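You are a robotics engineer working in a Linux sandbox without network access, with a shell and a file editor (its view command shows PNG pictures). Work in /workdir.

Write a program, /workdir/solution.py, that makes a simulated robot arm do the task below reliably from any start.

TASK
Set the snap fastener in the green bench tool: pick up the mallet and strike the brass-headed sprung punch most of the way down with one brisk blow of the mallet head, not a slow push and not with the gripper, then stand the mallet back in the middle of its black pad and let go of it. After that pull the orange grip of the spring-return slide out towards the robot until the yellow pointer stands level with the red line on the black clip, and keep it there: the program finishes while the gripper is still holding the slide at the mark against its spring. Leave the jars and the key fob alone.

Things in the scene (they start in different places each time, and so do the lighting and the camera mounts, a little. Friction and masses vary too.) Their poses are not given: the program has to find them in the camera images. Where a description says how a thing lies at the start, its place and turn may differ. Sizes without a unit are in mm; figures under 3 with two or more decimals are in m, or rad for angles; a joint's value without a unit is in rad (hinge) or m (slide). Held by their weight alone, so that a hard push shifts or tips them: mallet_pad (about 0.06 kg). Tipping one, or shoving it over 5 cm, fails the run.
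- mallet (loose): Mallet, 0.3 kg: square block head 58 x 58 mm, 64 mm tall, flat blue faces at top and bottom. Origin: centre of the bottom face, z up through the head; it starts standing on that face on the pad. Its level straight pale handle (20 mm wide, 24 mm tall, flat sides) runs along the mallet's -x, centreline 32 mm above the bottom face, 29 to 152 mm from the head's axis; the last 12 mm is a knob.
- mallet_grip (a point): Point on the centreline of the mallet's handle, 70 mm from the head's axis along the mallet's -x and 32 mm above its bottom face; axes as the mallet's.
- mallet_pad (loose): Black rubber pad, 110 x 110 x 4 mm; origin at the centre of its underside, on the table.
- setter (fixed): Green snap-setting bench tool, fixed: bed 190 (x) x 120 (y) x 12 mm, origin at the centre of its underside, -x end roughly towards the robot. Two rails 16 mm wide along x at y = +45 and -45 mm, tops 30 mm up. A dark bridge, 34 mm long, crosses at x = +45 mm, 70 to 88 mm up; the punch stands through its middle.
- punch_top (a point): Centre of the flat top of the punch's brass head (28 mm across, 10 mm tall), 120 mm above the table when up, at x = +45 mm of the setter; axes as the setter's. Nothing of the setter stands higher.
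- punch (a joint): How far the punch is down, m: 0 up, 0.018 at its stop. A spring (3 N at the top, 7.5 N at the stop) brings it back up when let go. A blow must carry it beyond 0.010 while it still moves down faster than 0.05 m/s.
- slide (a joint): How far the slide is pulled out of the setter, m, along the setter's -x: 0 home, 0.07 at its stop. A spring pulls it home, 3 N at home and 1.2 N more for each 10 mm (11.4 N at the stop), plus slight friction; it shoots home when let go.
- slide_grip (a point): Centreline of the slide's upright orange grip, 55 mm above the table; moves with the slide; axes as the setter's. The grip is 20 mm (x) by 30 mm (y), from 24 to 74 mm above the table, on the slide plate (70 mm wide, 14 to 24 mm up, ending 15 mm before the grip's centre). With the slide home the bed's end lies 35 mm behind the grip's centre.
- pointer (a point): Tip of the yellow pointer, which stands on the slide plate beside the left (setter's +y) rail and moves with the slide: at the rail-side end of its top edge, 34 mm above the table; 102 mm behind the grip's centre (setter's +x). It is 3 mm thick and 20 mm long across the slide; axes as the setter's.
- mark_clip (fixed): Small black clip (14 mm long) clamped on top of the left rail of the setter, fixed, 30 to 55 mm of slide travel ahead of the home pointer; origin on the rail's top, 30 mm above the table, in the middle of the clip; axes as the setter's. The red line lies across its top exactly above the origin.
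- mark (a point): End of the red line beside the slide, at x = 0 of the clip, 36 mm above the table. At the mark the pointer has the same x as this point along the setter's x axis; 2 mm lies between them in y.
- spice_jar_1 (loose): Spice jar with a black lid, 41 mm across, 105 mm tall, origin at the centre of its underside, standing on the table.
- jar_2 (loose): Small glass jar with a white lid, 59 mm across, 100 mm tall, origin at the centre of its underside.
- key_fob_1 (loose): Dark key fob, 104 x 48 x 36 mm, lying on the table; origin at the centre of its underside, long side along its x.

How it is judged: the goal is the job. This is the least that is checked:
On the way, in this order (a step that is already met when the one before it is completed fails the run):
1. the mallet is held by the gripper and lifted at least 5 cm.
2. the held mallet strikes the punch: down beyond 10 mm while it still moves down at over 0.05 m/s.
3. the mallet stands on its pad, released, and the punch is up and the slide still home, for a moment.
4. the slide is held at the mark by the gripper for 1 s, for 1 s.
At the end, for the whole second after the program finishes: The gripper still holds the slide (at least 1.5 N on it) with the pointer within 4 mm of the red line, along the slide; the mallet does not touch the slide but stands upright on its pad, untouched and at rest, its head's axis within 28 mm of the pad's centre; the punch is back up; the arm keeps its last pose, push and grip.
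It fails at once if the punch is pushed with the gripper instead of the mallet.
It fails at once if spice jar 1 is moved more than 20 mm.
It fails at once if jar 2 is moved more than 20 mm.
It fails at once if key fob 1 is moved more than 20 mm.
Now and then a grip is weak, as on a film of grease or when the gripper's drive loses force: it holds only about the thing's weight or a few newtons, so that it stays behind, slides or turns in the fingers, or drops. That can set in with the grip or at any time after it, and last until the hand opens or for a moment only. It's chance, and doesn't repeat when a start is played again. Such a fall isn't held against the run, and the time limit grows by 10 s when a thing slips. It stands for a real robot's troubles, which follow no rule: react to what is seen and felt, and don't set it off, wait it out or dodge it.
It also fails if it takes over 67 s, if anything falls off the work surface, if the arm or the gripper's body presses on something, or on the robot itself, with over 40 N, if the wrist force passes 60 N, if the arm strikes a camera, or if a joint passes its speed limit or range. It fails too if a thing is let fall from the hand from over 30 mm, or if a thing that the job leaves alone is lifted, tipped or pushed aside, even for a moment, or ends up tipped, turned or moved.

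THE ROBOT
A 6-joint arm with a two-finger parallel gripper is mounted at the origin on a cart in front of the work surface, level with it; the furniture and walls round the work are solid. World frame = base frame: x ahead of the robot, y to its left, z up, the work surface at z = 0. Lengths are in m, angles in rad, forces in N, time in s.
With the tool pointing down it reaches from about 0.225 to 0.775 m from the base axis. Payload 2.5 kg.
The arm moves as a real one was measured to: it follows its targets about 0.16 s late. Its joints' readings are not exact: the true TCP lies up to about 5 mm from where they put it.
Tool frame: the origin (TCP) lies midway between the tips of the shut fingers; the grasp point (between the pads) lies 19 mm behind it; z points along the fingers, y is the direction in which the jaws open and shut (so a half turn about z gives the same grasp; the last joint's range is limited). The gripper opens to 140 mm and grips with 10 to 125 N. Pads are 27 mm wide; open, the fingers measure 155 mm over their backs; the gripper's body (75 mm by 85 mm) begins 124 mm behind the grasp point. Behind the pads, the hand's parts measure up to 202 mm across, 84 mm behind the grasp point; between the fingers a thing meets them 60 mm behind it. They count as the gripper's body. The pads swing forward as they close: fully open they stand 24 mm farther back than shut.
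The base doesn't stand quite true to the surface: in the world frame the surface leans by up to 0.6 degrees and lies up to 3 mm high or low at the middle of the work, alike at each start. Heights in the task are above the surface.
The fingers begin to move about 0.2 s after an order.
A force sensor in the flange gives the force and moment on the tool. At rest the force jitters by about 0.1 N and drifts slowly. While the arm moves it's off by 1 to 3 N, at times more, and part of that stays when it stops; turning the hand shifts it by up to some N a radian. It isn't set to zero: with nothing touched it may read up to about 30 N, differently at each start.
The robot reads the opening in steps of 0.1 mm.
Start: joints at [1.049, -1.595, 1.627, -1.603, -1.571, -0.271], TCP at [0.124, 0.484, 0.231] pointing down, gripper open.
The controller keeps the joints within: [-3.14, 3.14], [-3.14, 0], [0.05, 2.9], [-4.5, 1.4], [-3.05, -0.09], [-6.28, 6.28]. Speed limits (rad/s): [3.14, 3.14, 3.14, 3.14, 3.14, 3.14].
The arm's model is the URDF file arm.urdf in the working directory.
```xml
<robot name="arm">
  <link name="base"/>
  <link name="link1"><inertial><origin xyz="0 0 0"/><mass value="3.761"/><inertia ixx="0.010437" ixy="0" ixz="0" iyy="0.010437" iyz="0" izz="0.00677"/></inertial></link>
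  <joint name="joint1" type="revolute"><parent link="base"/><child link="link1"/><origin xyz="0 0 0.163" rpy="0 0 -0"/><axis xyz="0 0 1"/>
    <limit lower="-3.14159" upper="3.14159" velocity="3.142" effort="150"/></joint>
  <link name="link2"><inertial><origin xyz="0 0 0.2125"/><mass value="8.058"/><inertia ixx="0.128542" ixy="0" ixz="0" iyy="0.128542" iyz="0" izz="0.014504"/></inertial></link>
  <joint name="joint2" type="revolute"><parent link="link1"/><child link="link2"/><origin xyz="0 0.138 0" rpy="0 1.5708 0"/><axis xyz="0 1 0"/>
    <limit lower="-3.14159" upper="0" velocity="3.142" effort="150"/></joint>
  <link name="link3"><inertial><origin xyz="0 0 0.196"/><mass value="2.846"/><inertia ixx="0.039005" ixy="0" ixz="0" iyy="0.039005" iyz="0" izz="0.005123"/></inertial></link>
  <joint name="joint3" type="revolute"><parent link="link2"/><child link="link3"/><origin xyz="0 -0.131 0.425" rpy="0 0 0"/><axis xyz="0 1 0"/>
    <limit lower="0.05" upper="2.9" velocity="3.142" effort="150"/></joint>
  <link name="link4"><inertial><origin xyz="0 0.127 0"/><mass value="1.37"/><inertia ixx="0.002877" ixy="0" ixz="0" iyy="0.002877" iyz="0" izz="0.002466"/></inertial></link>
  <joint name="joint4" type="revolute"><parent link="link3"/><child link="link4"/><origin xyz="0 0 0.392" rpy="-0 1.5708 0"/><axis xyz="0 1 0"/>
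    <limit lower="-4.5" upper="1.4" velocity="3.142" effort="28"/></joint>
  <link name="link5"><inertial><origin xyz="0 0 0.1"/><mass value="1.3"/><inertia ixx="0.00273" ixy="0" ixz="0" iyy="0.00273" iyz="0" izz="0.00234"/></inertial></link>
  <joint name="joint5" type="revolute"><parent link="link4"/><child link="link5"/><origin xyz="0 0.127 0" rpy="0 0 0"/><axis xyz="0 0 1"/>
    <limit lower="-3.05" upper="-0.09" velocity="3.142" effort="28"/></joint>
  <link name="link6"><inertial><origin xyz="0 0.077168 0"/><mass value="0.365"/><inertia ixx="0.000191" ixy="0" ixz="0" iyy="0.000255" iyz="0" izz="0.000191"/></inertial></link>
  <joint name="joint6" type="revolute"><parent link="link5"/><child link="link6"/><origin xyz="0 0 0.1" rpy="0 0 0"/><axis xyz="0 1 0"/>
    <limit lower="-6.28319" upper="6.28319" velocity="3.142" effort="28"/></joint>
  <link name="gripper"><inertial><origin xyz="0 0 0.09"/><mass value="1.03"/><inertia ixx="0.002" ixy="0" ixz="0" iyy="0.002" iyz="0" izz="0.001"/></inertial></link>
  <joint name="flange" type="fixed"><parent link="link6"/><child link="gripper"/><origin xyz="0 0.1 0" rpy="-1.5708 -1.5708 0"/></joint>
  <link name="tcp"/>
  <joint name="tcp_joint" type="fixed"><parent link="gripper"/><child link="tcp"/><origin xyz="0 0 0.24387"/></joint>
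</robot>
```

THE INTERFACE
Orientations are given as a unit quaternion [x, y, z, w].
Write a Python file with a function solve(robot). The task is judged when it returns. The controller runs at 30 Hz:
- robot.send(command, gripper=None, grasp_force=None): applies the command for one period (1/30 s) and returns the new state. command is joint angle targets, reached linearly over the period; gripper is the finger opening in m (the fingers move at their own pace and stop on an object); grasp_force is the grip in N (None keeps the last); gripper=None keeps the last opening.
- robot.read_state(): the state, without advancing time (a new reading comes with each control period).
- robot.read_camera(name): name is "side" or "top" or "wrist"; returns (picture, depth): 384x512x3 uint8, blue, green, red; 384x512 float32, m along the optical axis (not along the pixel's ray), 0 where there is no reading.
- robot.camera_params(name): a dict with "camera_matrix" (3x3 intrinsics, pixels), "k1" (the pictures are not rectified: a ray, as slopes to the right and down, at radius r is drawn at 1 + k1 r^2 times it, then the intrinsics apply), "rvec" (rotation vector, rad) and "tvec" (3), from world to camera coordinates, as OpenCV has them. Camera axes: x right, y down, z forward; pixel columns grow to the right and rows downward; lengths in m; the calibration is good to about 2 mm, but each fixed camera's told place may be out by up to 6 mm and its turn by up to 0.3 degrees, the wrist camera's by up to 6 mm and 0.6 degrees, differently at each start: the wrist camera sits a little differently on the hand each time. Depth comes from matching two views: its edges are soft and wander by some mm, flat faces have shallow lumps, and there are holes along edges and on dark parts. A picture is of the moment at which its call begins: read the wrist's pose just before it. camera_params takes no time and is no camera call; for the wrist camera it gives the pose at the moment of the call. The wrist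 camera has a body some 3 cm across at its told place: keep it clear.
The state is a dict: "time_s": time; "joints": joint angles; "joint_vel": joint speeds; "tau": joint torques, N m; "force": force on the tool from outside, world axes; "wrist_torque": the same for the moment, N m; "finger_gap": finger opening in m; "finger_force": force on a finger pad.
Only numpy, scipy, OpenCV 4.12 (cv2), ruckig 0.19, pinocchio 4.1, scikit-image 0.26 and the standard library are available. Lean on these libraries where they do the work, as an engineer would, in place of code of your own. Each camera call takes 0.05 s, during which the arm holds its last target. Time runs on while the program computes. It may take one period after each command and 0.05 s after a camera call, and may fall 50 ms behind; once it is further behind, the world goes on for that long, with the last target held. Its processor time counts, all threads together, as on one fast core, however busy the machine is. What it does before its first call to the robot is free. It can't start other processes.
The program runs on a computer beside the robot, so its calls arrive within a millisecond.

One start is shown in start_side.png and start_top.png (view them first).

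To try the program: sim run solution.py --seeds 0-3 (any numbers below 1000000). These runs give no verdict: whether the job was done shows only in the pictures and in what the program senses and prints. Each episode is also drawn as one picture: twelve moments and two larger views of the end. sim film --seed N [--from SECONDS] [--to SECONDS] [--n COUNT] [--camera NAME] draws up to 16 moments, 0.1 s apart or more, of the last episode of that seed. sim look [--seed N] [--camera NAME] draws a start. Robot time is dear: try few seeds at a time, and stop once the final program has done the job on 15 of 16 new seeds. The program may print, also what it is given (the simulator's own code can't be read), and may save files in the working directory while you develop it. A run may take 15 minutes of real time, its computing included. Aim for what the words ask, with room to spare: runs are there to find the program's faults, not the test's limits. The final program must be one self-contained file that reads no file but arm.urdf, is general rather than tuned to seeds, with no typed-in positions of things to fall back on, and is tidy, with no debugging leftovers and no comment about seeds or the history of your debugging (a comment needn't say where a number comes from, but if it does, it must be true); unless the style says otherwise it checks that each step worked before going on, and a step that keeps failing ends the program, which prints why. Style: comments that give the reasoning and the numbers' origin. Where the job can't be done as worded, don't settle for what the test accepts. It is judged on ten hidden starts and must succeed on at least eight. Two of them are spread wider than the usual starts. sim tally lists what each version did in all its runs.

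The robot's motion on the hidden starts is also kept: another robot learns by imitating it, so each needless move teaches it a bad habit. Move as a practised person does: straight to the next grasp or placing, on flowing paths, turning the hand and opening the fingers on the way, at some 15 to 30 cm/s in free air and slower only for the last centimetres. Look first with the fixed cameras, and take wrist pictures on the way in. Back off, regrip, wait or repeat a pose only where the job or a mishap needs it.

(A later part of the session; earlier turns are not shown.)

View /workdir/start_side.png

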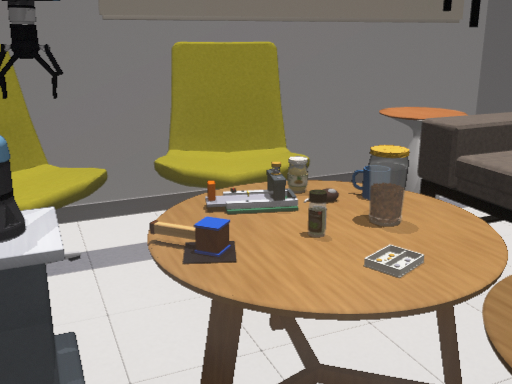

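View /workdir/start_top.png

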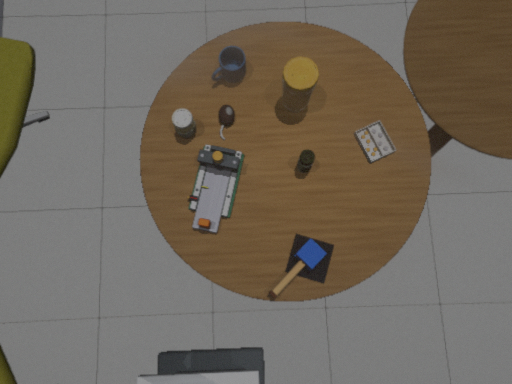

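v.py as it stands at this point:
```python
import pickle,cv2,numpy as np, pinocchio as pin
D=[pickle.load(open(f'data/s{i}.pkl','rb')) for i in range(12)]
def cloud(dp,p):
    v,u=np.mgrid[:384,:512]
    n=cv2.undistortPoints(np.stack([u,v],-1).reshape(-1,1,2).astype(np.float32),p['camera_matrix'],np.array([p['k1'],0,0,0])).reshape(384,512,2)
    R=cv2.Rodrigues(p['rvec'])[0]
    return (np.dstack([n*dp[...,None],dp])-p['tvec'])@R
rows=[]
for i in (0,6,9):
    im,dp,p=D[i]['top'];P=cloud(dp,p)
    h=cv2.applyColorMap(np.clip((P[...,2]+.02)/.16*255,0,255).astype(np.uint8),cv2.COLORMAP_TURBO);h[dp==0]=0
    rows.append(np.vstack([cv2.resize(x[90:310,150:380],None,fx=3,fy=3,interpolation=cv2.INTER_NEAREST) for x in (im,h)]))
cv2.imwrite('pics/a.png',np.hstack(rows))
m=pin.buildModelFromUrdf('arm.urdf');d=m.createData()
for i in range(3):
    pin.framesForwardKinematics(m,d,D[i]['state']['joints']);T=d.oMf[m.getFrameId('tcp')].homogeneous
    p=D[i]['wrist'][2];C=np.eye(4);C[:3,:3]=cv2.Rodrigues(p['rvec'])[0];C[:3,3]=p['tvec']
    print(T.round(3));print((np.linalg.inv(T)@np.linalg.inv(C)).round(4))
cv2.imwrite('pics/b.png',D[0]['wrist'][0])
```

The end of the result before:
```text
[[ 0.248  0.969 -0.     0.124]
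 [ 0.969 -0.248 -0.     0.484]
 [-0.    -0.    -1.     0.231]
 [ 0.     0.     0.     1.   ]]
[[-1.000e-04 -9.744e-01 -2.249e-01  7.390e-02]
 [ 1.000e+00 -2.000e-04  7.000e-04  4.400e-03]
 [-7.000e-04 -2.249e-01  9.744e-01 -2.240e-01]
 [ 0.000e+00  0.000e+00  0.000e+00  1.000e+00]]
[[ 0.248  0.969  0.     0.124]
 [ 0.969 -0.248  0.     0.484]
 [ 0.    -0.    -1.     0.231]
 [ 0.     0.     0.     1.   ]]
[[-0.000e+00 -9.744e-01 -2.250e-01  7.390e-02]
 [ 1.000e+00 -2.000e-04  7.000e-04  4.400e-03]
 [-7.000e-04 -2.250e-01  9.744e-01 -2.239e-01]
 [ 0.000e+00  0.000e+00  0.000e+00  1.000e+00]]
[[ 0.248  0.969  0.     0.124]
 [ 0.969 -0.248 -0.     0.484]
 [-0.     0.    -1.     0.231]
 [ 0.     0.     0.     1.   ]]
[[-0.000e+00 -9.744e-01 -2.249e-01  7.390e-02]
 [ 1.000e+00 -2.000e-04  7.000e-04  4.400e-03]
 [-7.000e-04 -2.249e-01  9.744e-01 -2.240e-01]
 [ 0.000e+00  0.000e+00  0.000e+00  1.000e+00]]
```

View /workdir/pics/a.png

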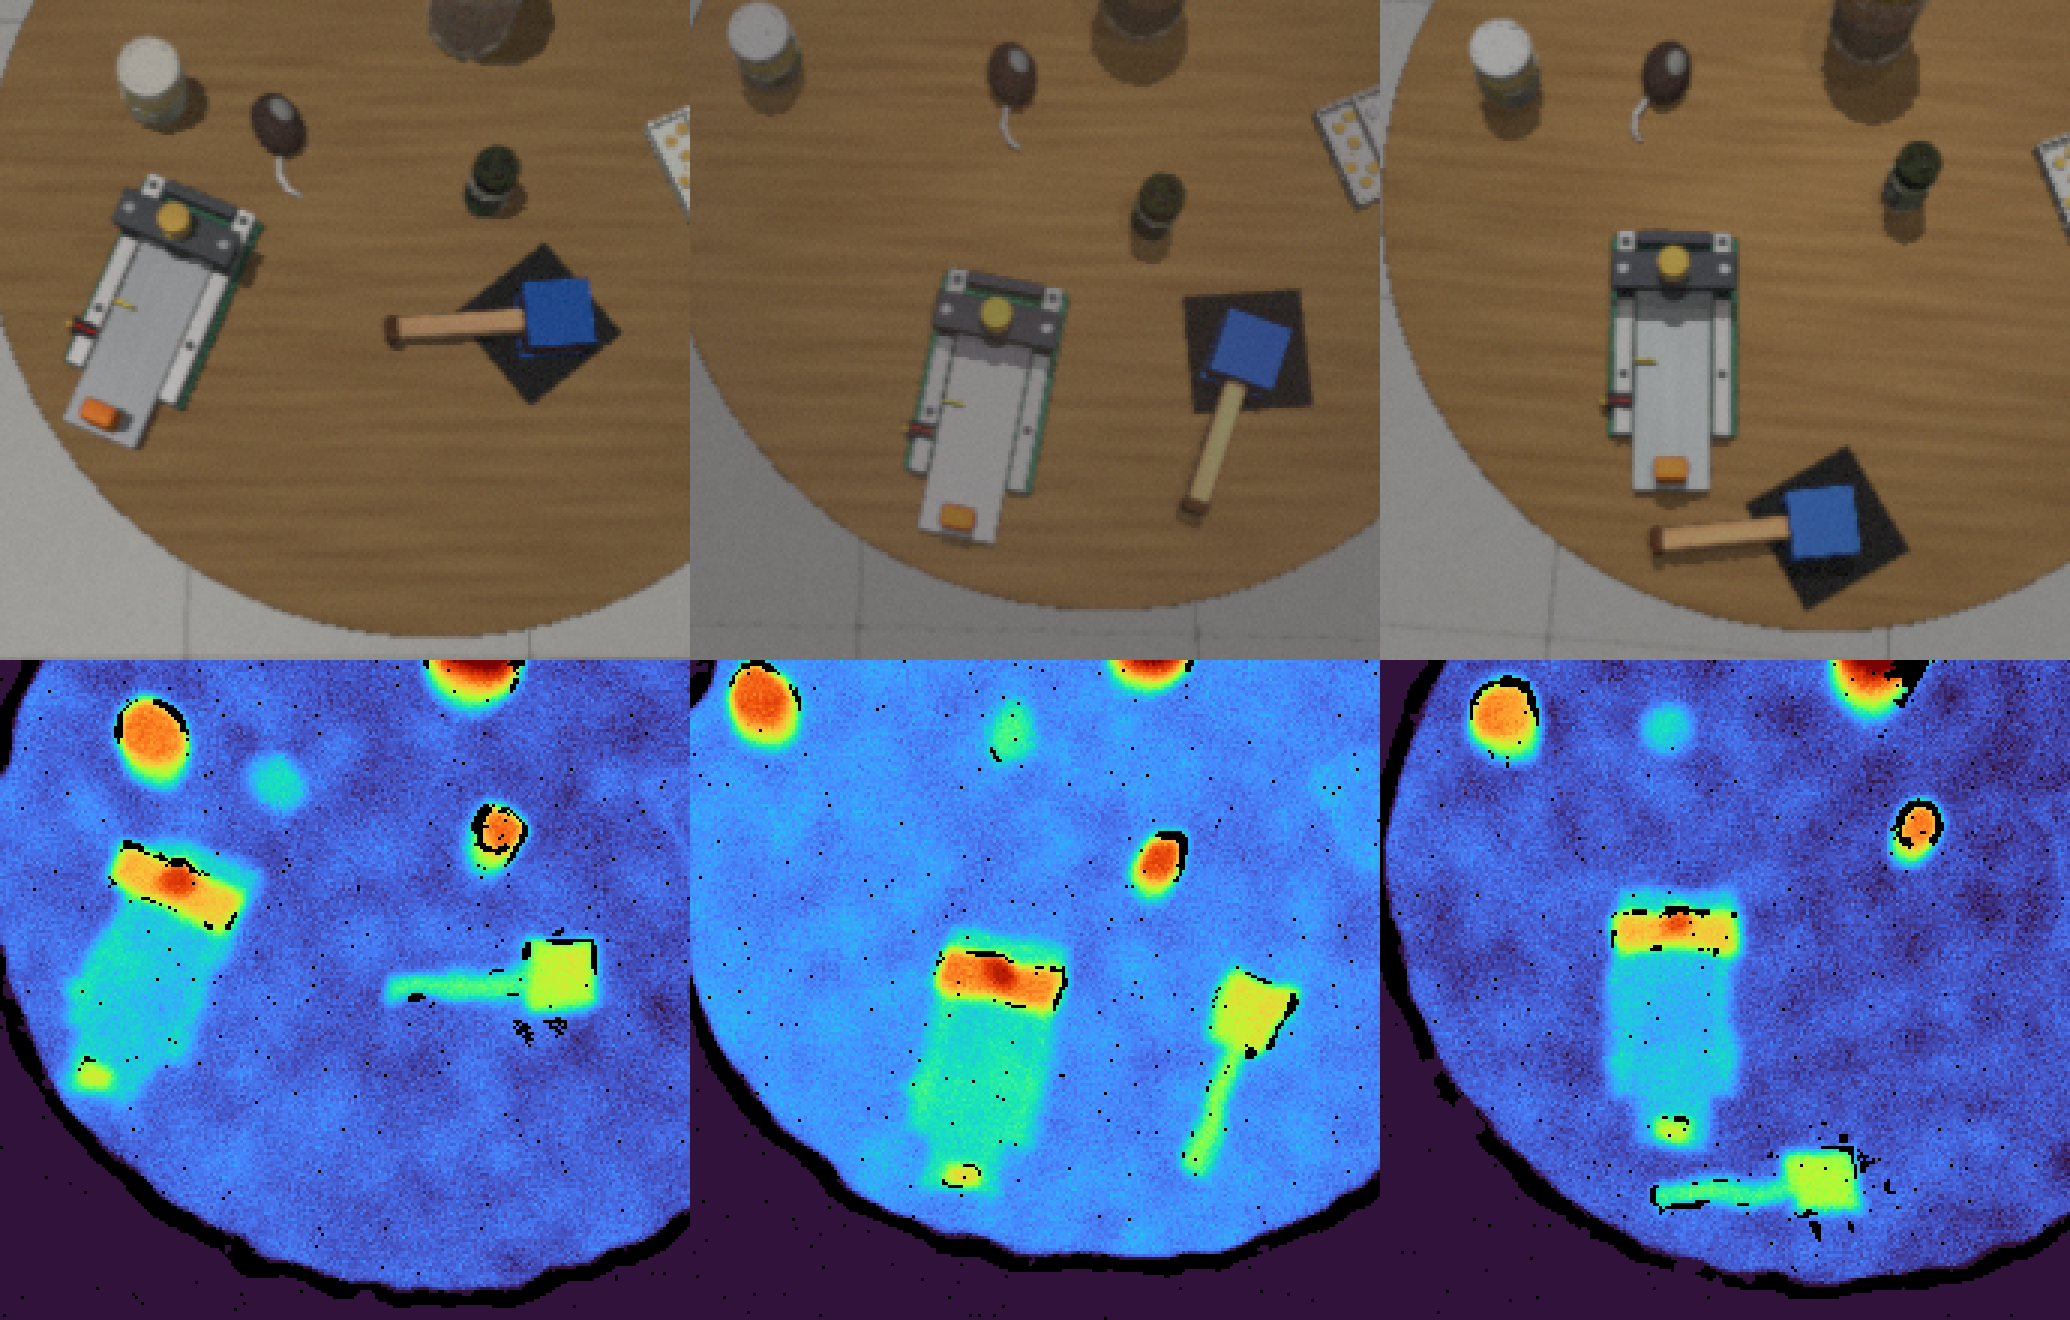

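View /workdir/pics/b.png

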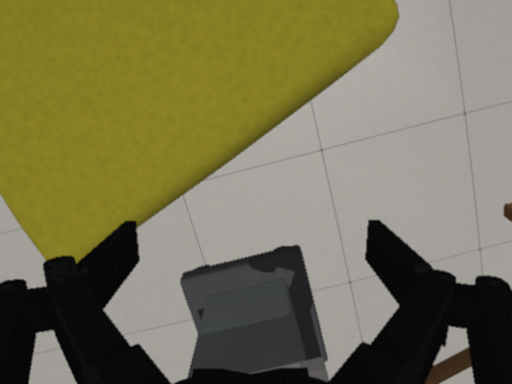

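```bash
cd /workdir; cat > v.py <<'E'
import pickle,cv2,numpy as np, pinocchio as pin
D=[pickle.load(open(f'data/s{i}.pkl','rb')) for i in range(12)]
t=[]
for d in D:
    im,dp,p=d['wrist']
    m=im.max(2)<45
    o=[]
    for a,b in((100,170),(340,420)):
        v,u=np.nonzero(m[190:255,a:b]);u+=a;v+=190
        z=dp[v,u]
        o+=[v.min(),u.max() if a<200 else u.min(),np.median(z[z>0]).round(4) if (z>0).any() else 0,(z>0).mean().round(2)]
    print(*o,p['camera_matrix'][:2,2],p['k1'])
    t.append(cv2.resize(cv2.convertScaleAbs(im[190:330,90:420],alpha=1.8),None,fx=2,fy=2))
cv2.imwrite('pics/b.png',np.vstack([np.hstack(t[i*3:i*3+3]) for i in range(4)]))
r=[]
for i in (0,6,8,11):
    im=D[i]['top'][0][30:310,130:400];h=cv2.cvtColor(im,cv2.COLOR_BGR2HSV)
    r.append(np.vstack([cv2.applyColorMap(np.clip(h[...,0].astype(int)*8,0,255).astype(np.uint8),cv2.COLORMAP_TURBO),cv2.applyColorMap(h[...,1],cv2.COLORMAP_TURBO),cv2.applyColorMap(h[...,2],cv2.COLORMAP_TURBO)]))
cv2.imwrite('pics/a.png',cv2.resize(np.hstack(r),None,fx=1.8,fy=1.8,interpolation=0))
E
python3 v.py
```

View /workdir/pics/a.png

View /workdir/pics/b.png

```text
221 137 0.1858 0.8 221 366 0.1845 0.86 [256.33494391 188.36427182] -0.05256014541911305
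Traceback (most recent call last):
  File "/workdir/v.py", line 11, in <module>
    o+=[v.min(),u.max() if a<200 else u.min(),np.median(z[z>0]).round(4) if (z>0).any() else 0,(z>0).mean().round(2)]
        ~~~~~^^
ValueError: zero-size array to reduction operation minimum which has no identity
```

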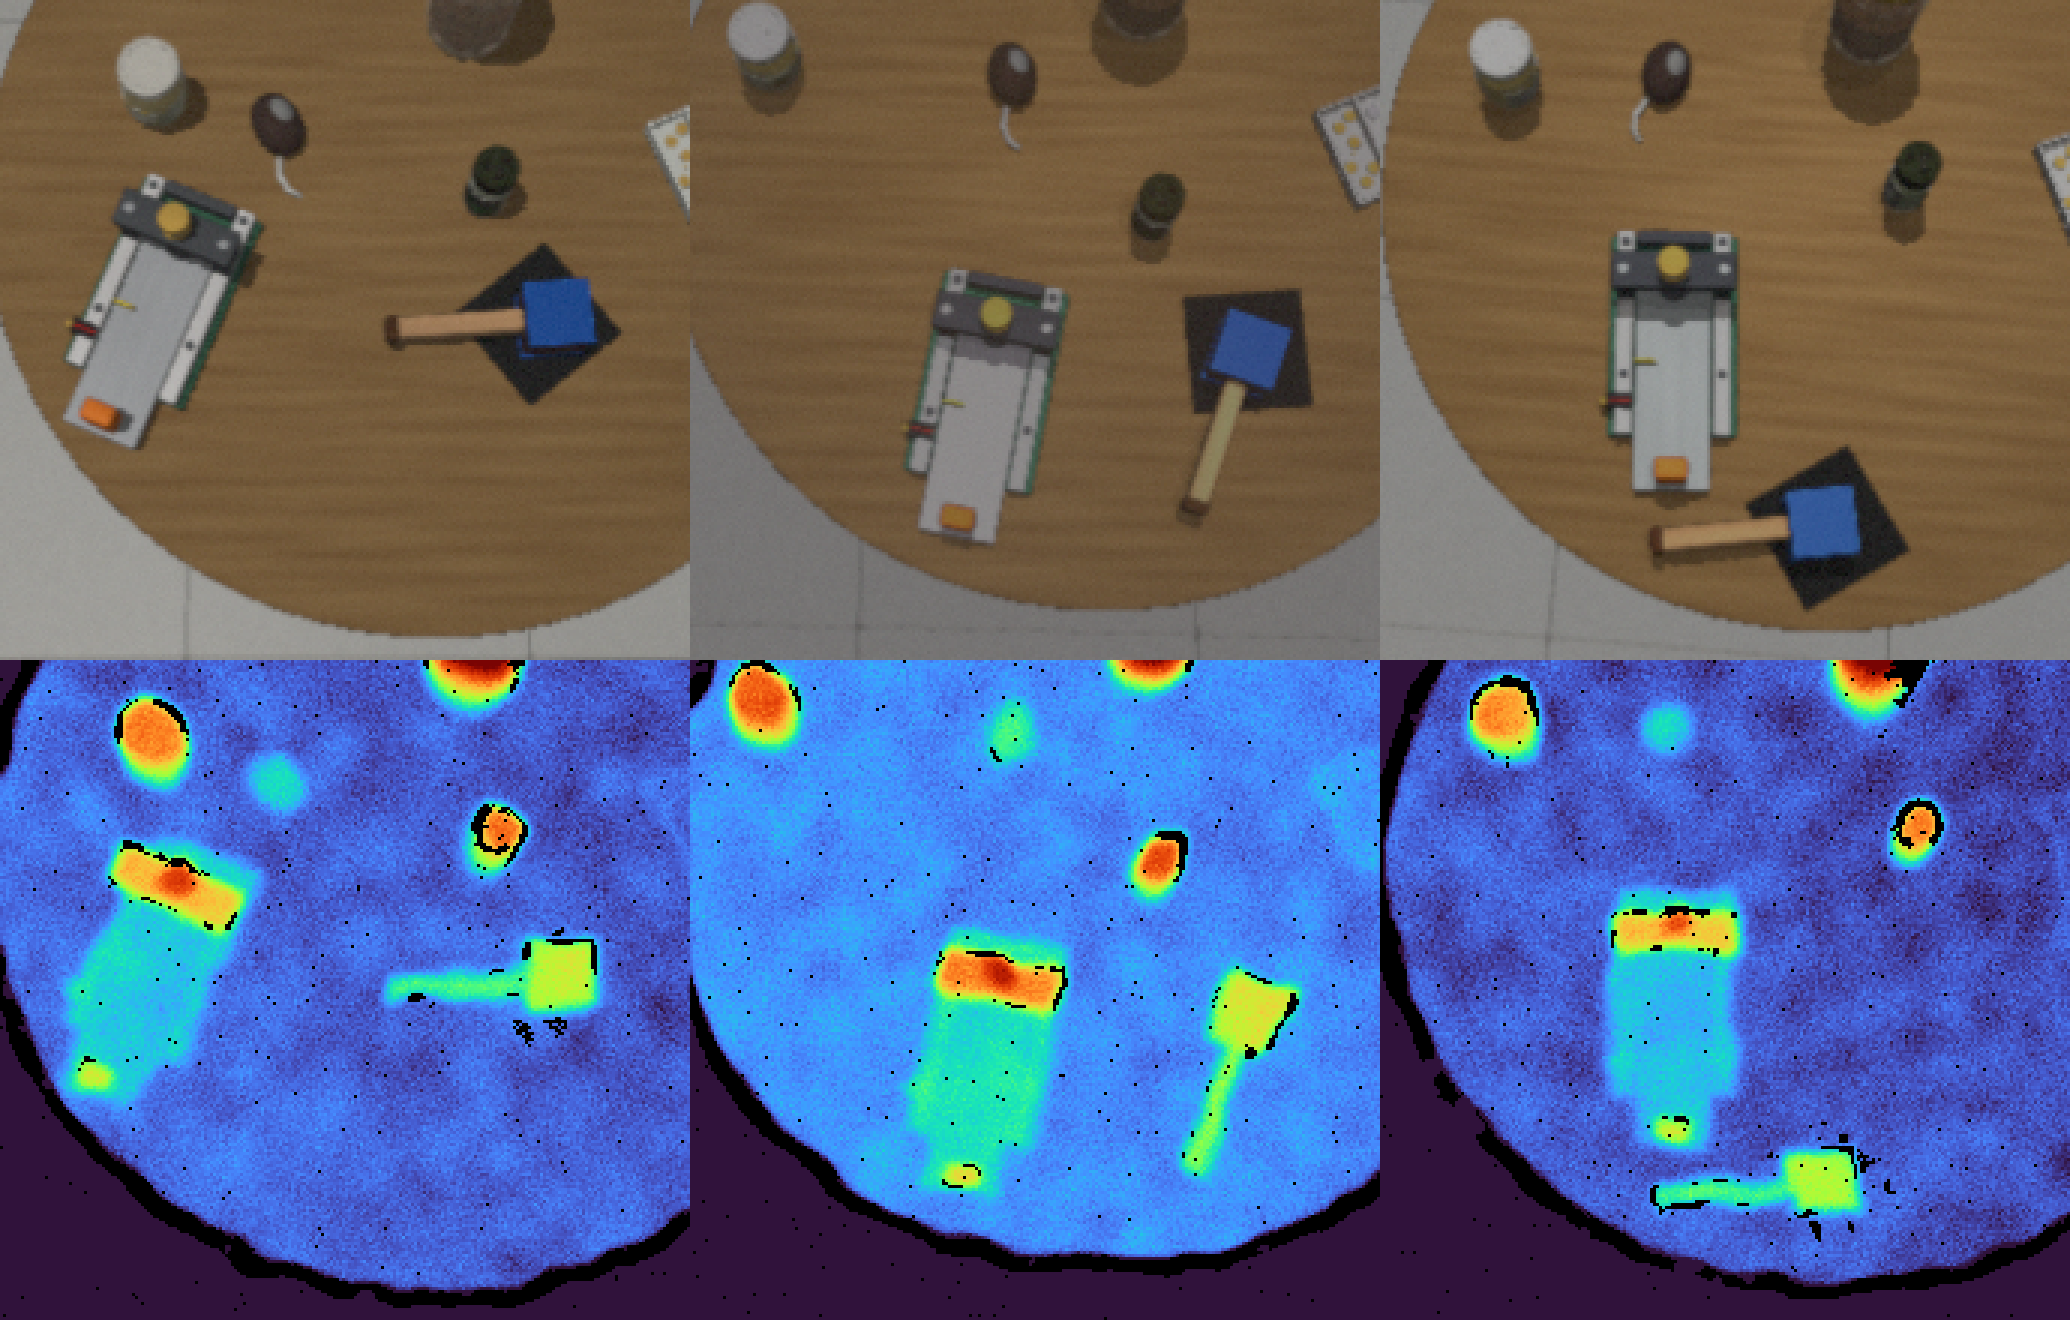

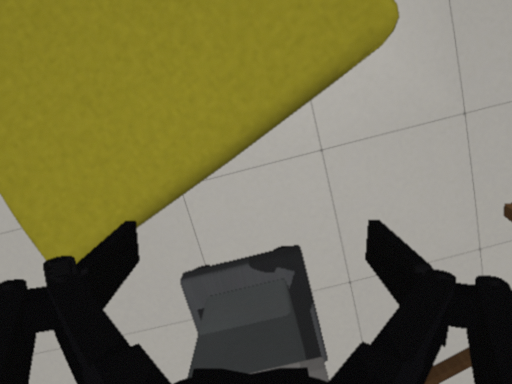

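```bash
cd /workdir; sed -i 's/<45/<85/' v.py; python3 v.py
```

View /workdir/pics/a.png

View /workdir/pics/b.png

```text
221 137 0.1858 0.77 220 366 0.1852 0.84 [256.33494391 188.36427182] -0.05256014541911305
219 129 0.1923 0.74 219 357 0.1852 0.97 [256.33494391 188.36427182] -0.05256014541911305
201 169 0.1914 0.77 221 365 0.1909 0.78 [256.33494391 188.36427182] -0.05256014541911305
216 135 0.1821 0.67 215 365 0.1835 0.75 [256.33494391 188.36427182] -0.05256014541911305
211 139 0.1893 0.88 210 362 0.1836 0.89 [256.33494391 188.36427182] -0.05256014541911305
206 139 0.1861 0.75 208 365 0.1812 0.82 [256.33494391 188.36427182] -0.05256014541911305
218 136 0.1847 0.78 217 368 0.182 0.85 [256.33494391 188.36427182] -0.05256014541911305
217 133 0.1921 0.77 215 362 0.1828 0.78 [256.33494391 188.36427182] -0.05256014541911305
217 133 0.1879 0.71 218 361 0.1778 0.79 [256.33494391 188.36427182] -0.05256014541911305
214 140 0.1859 0.9 215 368 0.1835 0.94 [256.33494391 188.36427182] -0.05256014541911305
218 132 0.1931 0.81 217 355 0.188 0.8 [256.33494391 188.36427182] -0.05256014541911305
220 142 0.1912 0.82 221 366 0.1913 0.85 [256.33494391 188.36427182] -0.05256014541911305
```

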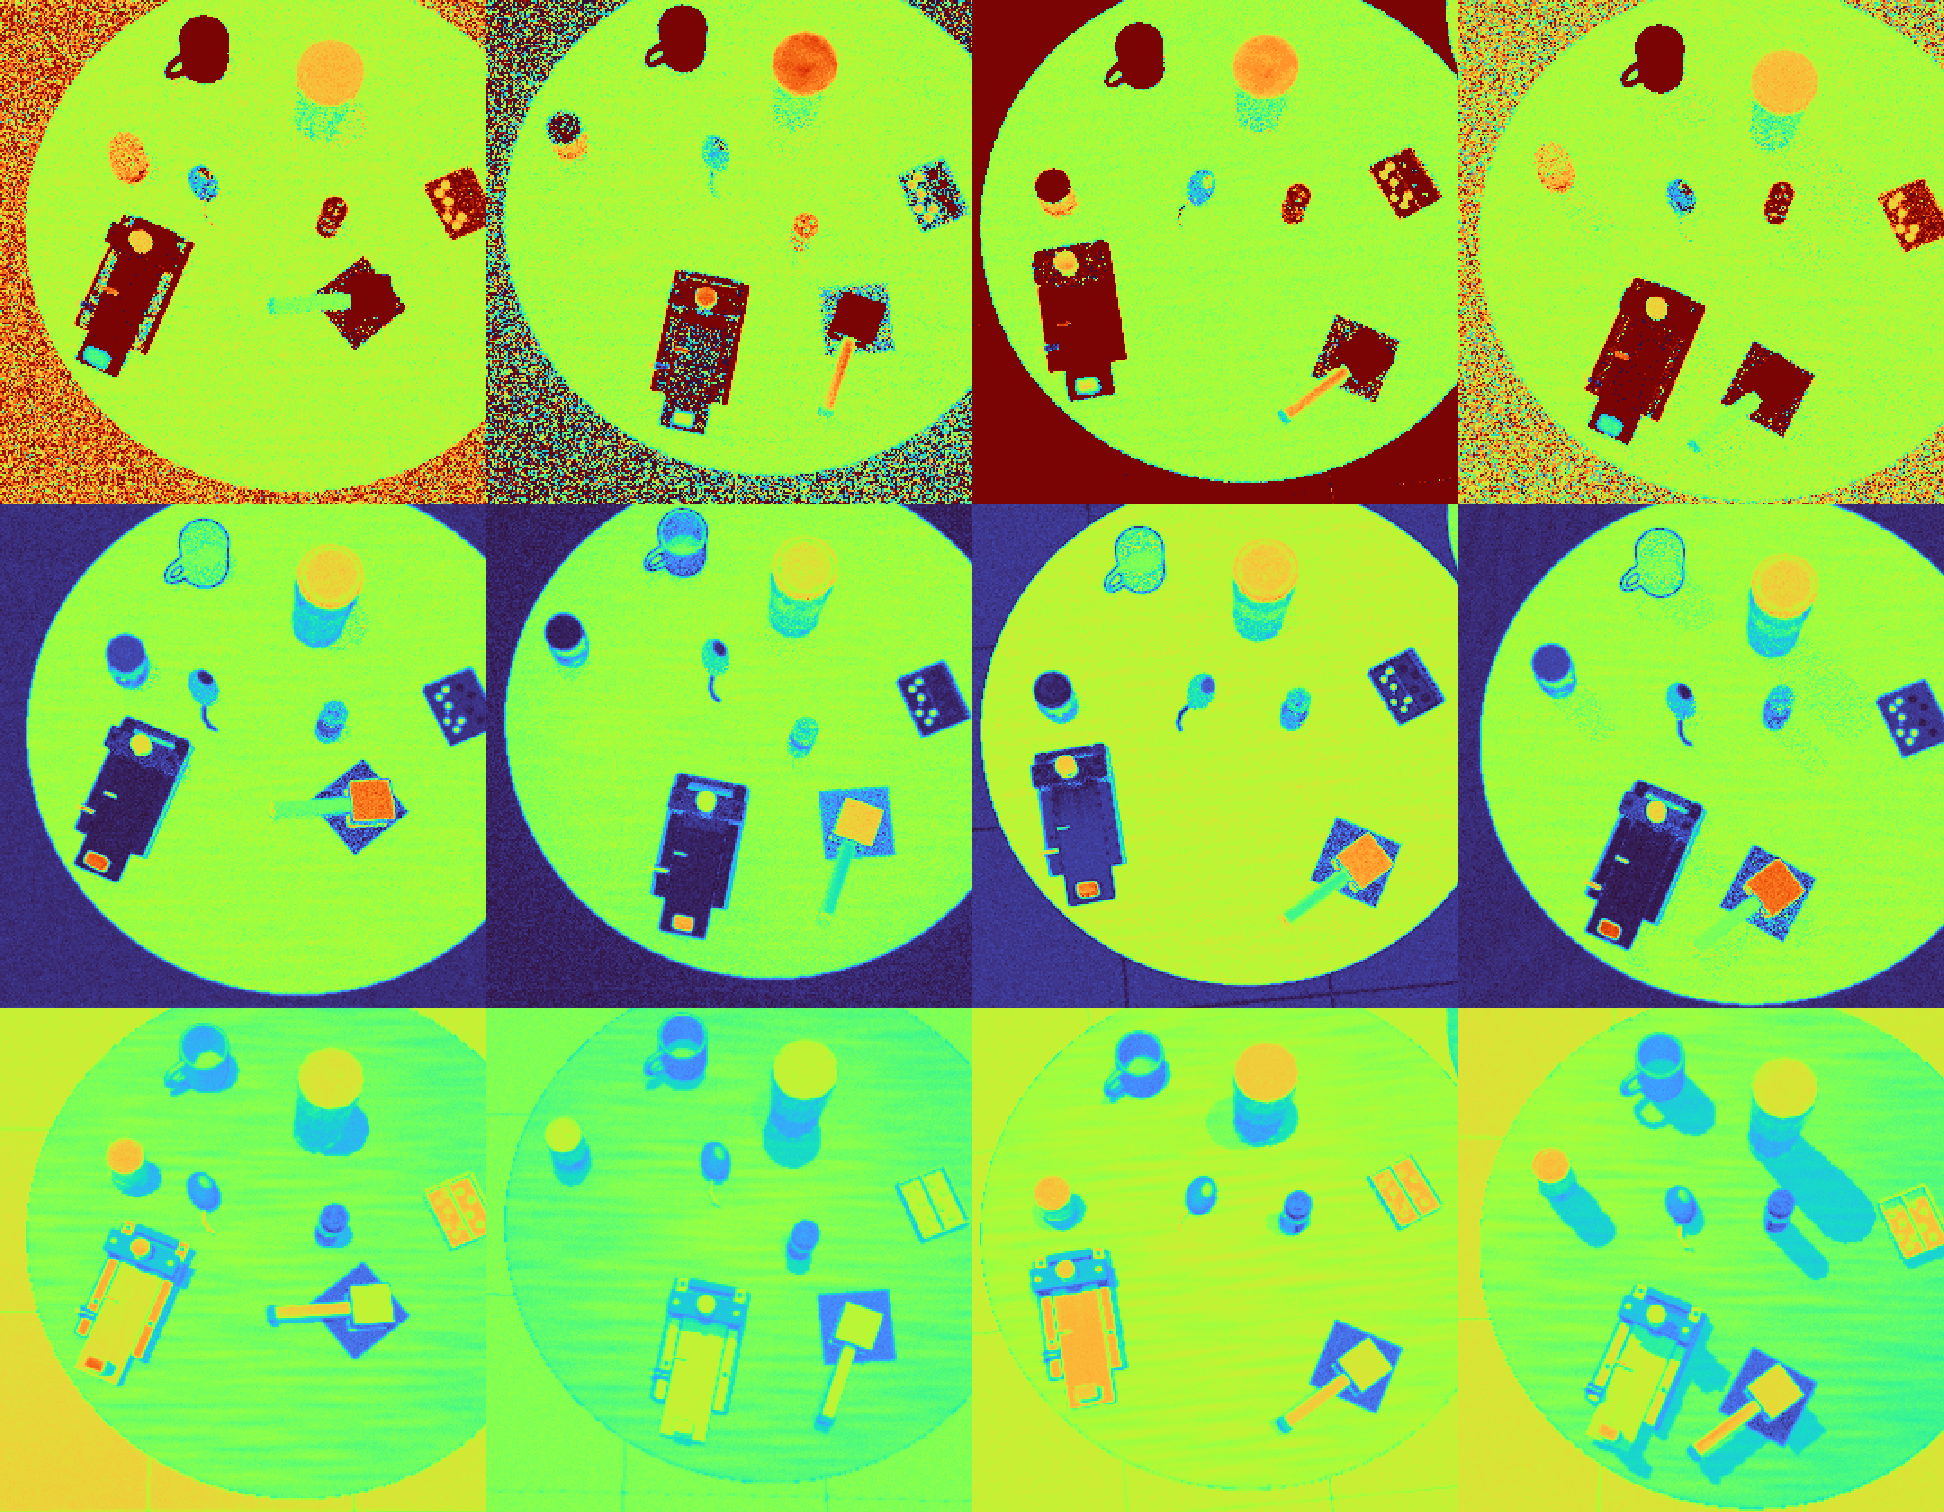

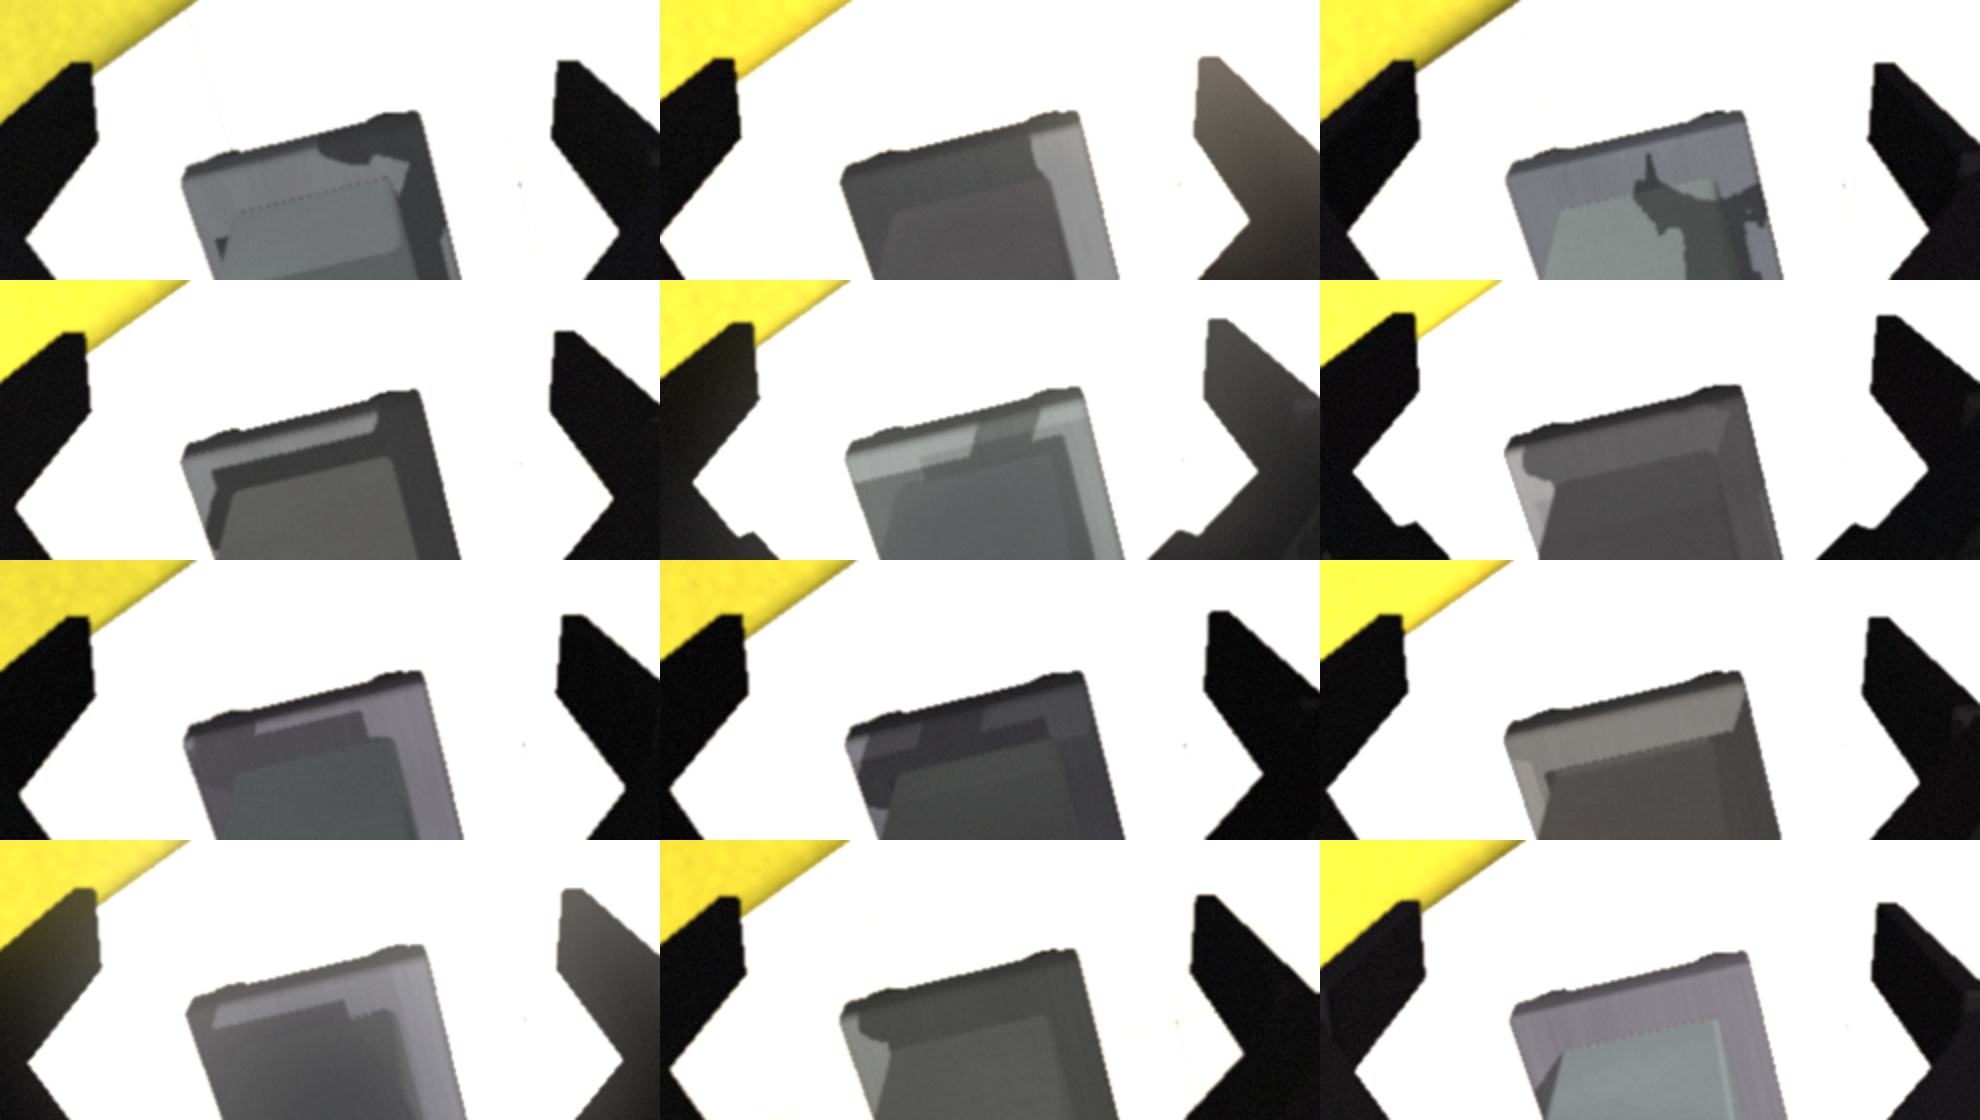

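```bash
cd /workdir; cat > base.py <<'E'
import cv2
import numpy as np
import pinocchio as pin
import ruckig
from scipy import ndimage, optimize
from scipy.spatial.transform import Rotation
cv2.setNumThreads(1)
DT=1/30
MODEL = pin.buildModelFromUrdf("arm.urdf"); DATA=MODEL.createData(); TCP=MODEL.getFrameId("tcp")
def wrap(a): return (a+np.pi)%(2*np.pi)-np.pi
def heading(a): return np.array([np.cos(a),np.sin(a),0.])
FLIP=pin.SE3(np.diag([1.,-1,-1]),np.zeros(3))
def frame(p): return pin.SE3(pin.rpy.rpyToMatrix(p[5],p[4],p[3]),np.array(p[:3],float))
def pose_of(T): return np.r_[T.translation,pin.rpy.matrixToRpy(T.rotation)[::-1]]
def fk(q):
    pin.framesForwardKinematics(MODEL,DATA,q); return DATA.oMf[TCP]*FLIP
def ik(pose,q):
    goal=frame(pose)*FLIP
    for _ in range(5):
        J=pin.computeFrameJacobian(MODEL,DATA,q,TCP)
        q=q+np.linalg.solve(J,pin.log6((fk(q)*FLIP).actInv(goal)).vector)
    return q
class View:
    def __init__(s,im,dp,p):
        s.im,s.dp=im,dp; s.K=p['camera_matrix']; s.k1=p['k1']; s.R=cv2.Rodrigues(p['rvec'])[0]; s.eye=-s.R.T@p['tvec']
    def rays(s,uv):
        n=cv2.undistortPoints(np.asarray(uv,float).reshape(-1,1,2),s.K,np.array([s.k1,0,0,0]))[:,0]
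        return np.c_[n,np.ones(len(n))]@s.R
    def at(s,uv,z):
        r=s.rays(uv); return s.eye+r*((z-s.eye[2])/r[:,2:])
    def cloud(s):
        v,u=np.mgrid[:384,:512]
        return s.eye+s.rays(np.dstack([u,v])).reshape(384,512,3)*s.dp[...,None]
def blobs(m,k):
    n,l,st,c=cv2.connectedComponentsWithStats(m.astype(np.uint8))
    return [np.argwhere(l==i)[:,::-1] for i in range(1,n) if st[i,4]>=k]
def survey(v):
    P=v.cloud(); ok=(v.dp>0)&(P[...,0]>.15)&(np.hypot(P[...,0],P[...,1])<.9)
    t=P[ok&(abs(P[...,2])<.03)]; h=P[...,2]-np.median(t[:,2]); h[~ok]=np.nan
    H,S,V=cv2.split(cv2.cvtColor(v.im,cv2.COLOR_BGR2HSV))
    b=max(blobs((H>100)&(H<125)&(S>130)&(V>70),100),key=len); head=v.at(b,.068).mean(0)
    d=P[(h>.025)&(h<.06)]-head; r=np.hypot(d[:,0],d[:,1]); d=d[(r>.045)&(r<.15)]
    A=np.radians(np.arange(-180,180,2.)); al=d[:,:2]@[np.cos(A),np.sin(A)]; ac=abs(d[:,:2]@[-np.sin(A),np.cos(A)])
    yaw=A[np.argmax(((al<0)*((ac<.011)*1.-((ac>.016)&(ac<.03)))).sum(0))]
    warm=(H<35)&(S>110)&(V>80)
    G=[v.at(b,.074).mean(0) for b in blobs(warm,30) if len(b)<220 and .045<np.nanmedian(h[b[:,1],b[:,0]])<.09]
    Q=[v.at(b,.12).mean(0) for b in blobs(warm,30) if len(b)<220 and .09<np.nanmedian(h[b[:,1],b[:,0]])<.14]
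    g,p=min(((g,p) for g in G for p in Q),key=lambda x:abs(np.linalg.norm((x[0]-x[1])[:2])-.175))
    return head,yaw,g,p,np.arctan2(*(p-g)[1::-1])
E
cat > v.py <<'E'
from base import *
import pickle
for i in range(12):
    d=pickle.load(open(f'data/s{i}.pkl','rb'));v=View(*d['top'])
    h,y,g,p,sy=survey(v)
    P=v.cloud();t=P[(v.dp>0)&(abs(P[...,2])<.025)&(np.hypot(P[...,0]-.65,P[...,1]+.25)<.38)]
    t=t[abs(t[:,2]-np.median(t[:,2]))<.012]
    print(i,h.round(3),np.degrees(y).round(),g.round(3),p.round(3),np.degrees(sy).round(1),np.linalg.norm((g-p)[:2]).round(4),np.linalg.lstsq(np.c_[t[:,:2]-[.5,0],np.ones(len(t))],t[:,2])[0].round(4))
E
python3 v.py
cat base.py > ex1.py; cat >> ex1.py <<'E'
import pickle
def solve(robot):
    log=[];pics=[]
    S={'q':robot.read_state()['joints']};S['p']=pose_of(fk(S['q']))
    def pic(n,tag):
        p=robot.camera_params(n);st=robot.read_state();im,dp=robot.read_camera(n);pics.append((tag,im,dp,p,st));return View(im,dp,p)
    def go(p,T,tag='',g=None,f=None,shots=(),wait=0):
        a=S['p'].copy();p=np.r_[p,0,0];n=int(T*30)
        for i in range(1,n+1+wait):
            s=min(1,i/n);S['p']=a+(p-a)*(10*s**3-15*s**4+6*s**5);S['q']=ik(S['p'],S['q'])
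            st=robot.send(S['q'],g,f);log.append((tag,S['p'],pose_of(fk(st['joints'])),st))
            if i in [int(x*n) for x in shots]:pic('wrist',tag+'_mv')
    pic('wrist','start')
    head,yaw,g,p,sy=survey(pic('top','top'))
    gp=(head-.065*heading(yaw))[:2];sp=(p-.065*heading(yaw))[:2]
    go([*gp,.16,yaw],3.5,'in',.07,shots=(.4,.5,.6,.8))
    go([*gp,.017,yaw],1.2,'down',shots=(.6,),wait=8)
    go([*gp,.017,yaw],1.0,'close',0.,100);pic('wrist','held')
    go([*gp,.18,yaw],1.2,'lift',wait=10);pic('wrist','lifted')
    go([*sp,.18,yaw],1.8,'carry',shots=(.5,.62,.74),wait=10);pic('wrist','over');pic('side','over')
    go([*sp,.119,yaw],.4,'hit');go([*sp,.18,yaw],.4,'back',wait=15)
    go([*sp,.145,yaw],.5,'near',wait=15);go([*sp,.112,yaw],4,'probe',wait=10);go([*sp,.18,yaw],.6,'up',wait=5);pic('wrist','after')
    go([*gp,.18,yaw],1.8,'ret');go([*gp,.016,yaw],1.5,'place',wait=10);go([*gp,.016,yaw],.8,'open',.07)
    go([*gp,.13,yaw],1,'rise');go([*g[:2],.13,sy],2,'toslide',wait=8);pic('wrist','s_hi')
    go([*g[:2],.04,sy],1,'sd',wait=8);pic('wrist','s_lo');go([*g[:2],.13,sy],1)
    go([*g[:2],.13,sy+np.pi/2],1.5,'turn',wait=8);pic('wrist','t_hi');go([*g[:2],.04,sy+np.pi/2],1,'td',.05,wait=8);pic('wrist','t_lo')
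    go([*g[:2],.13,sy+np.pi/2],1);go([*g[:2],.13,sy-np.pi/2],2.5);go([*g[:2],.04,sy-np.pi/2],1,'td',wait=8);pic('wrist','u_lo')
    name='data/e_%d.pkl'%(head[0]*1000);pickle.dump((log,pics),open(name,'wb'));print(name)
E
sim run ex1.py --seeds 3-4
```

```text
0 [ 0.603 -0.368  0.068] -86.0 [0.515 0.033 0.074] [ 0.677 -0.032  0.12 ] -21.9 0.175 [-0.0039  0.0077  0.0005]
1 [ 0.451 -0.379  0.068] -44.0 [ 0.52  -0.072  0.074] [ 0.692 -0.043  0.12 ] 9.5 0.1745 [-0.0041  0.012   0.0086]
2 [ 0.623 -0.346  0.068] -64.0 [ 0.506 -0.035  0.074] [ 0.671 -0.095  0.12 ] -20.0 0.175 [0.0007 0.0094 0.0081]
3 [ 0.525 -0.364  0.068] -34.0 [ 0.526 -0.035  0.074] [ 0.703 -0.043  0.12 ] -2.6 0.1771 [-0.0033  0.0027  0.0031]
4 [ 0.572 -0.343  0.068] -58.0 [0.453 0.022 0.074] [ 0.615 -0.039  0.12 ] -20.7 0.1734 [-0.0049  0.0082 -0.0042]
5 [ 0.509 -0.369  0.068] -76.0 [ 0.45  -0.108  0.074] [ 0.619 -0.149  0.12 ] -13.5 0.1734 [-0.0034  0.0064 -0.0004]
6 [ 0.553 -0.395  0.068] -18.0 [ 0.398 -0.139  0.074] [ 0.57  -0.169  0.12 ] -9.9 0.1743 [-0.0014  0.0063  0.0105]
7 [ 0.444 -0.315  0.068] -80.0 [ 0.496 -0.036  0.074] [ 0.666 -0.081  0.12 ] -14.9 0.1756 [0.0011 0.0092 0.0053]
8 [ 0.483 -0.41   0.068] -58.0 [ 0.48  -0.003  0.074] [0.655 0.01  0.12 ] 4.5 0.1754 [-0.0029  0.0086 -0.0009]
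9 [ 0.421 -0.276  0.068] -82.0 [ 0.456 -0.14   0.074] [ 0.631 -0.13   0.12 ] 3.4 0.1749 [-0.0048  0.0073 -0.0027]
10 [ 0.633 -0.335  0.068] -62.0 [ 0.495 -0.04   0.074] [ 0.661 -0.094  0.12 ] -18.0 0.1748 [-0.0022  0.0115  0.0032]
11 [ 0.478 -0.297  0.068] -52.0 [ 0.415 -0.061  0.074] [ 0.576 -0.126  0.12 ] -21.9 0.1738 [-0.0061  0.0066  0.0002]
seed 3: ran (37.1 s)
  peaks (forces smoothed over 0.04 s; joint_speed as a share of its limit): {'wrist_N': 33.33, 'joint_speed': 0.74}
  printed:
    data/e_524.pkl
seed 4: ran (37.1 s)
  peaks (forces smoothed over 0.04 s; joint_speed as a share of its limit): {'wrist_N': 31.87, 'joint_speed': 0.74}
  printed:
    data/e_572.pkl
seed 3 drawn, picture: /workdir/pics/film_14_3.png
seed 4 drawn, picture: /workdir/pics/film_14_4.png
2 run
/workdir/base.py:46: RuntimeWarning: All-NaN slice encountered
  G=[v.at(b,.074).mean(0) for b in blobs(warm,30) if len(b)<220 and .045<np.nanmedian(h[b[:,1],b[:,0]])<.09]
/workdir/base.py:47: RuntimeWarning: All-NaN slice encountered
  Q=[v.at(b,.12).mean(0) for b in blobs(warm,30) if len(b)<220 and .09<np.nanmedian(h[b[:,1],b[:,0]])<.14]
```

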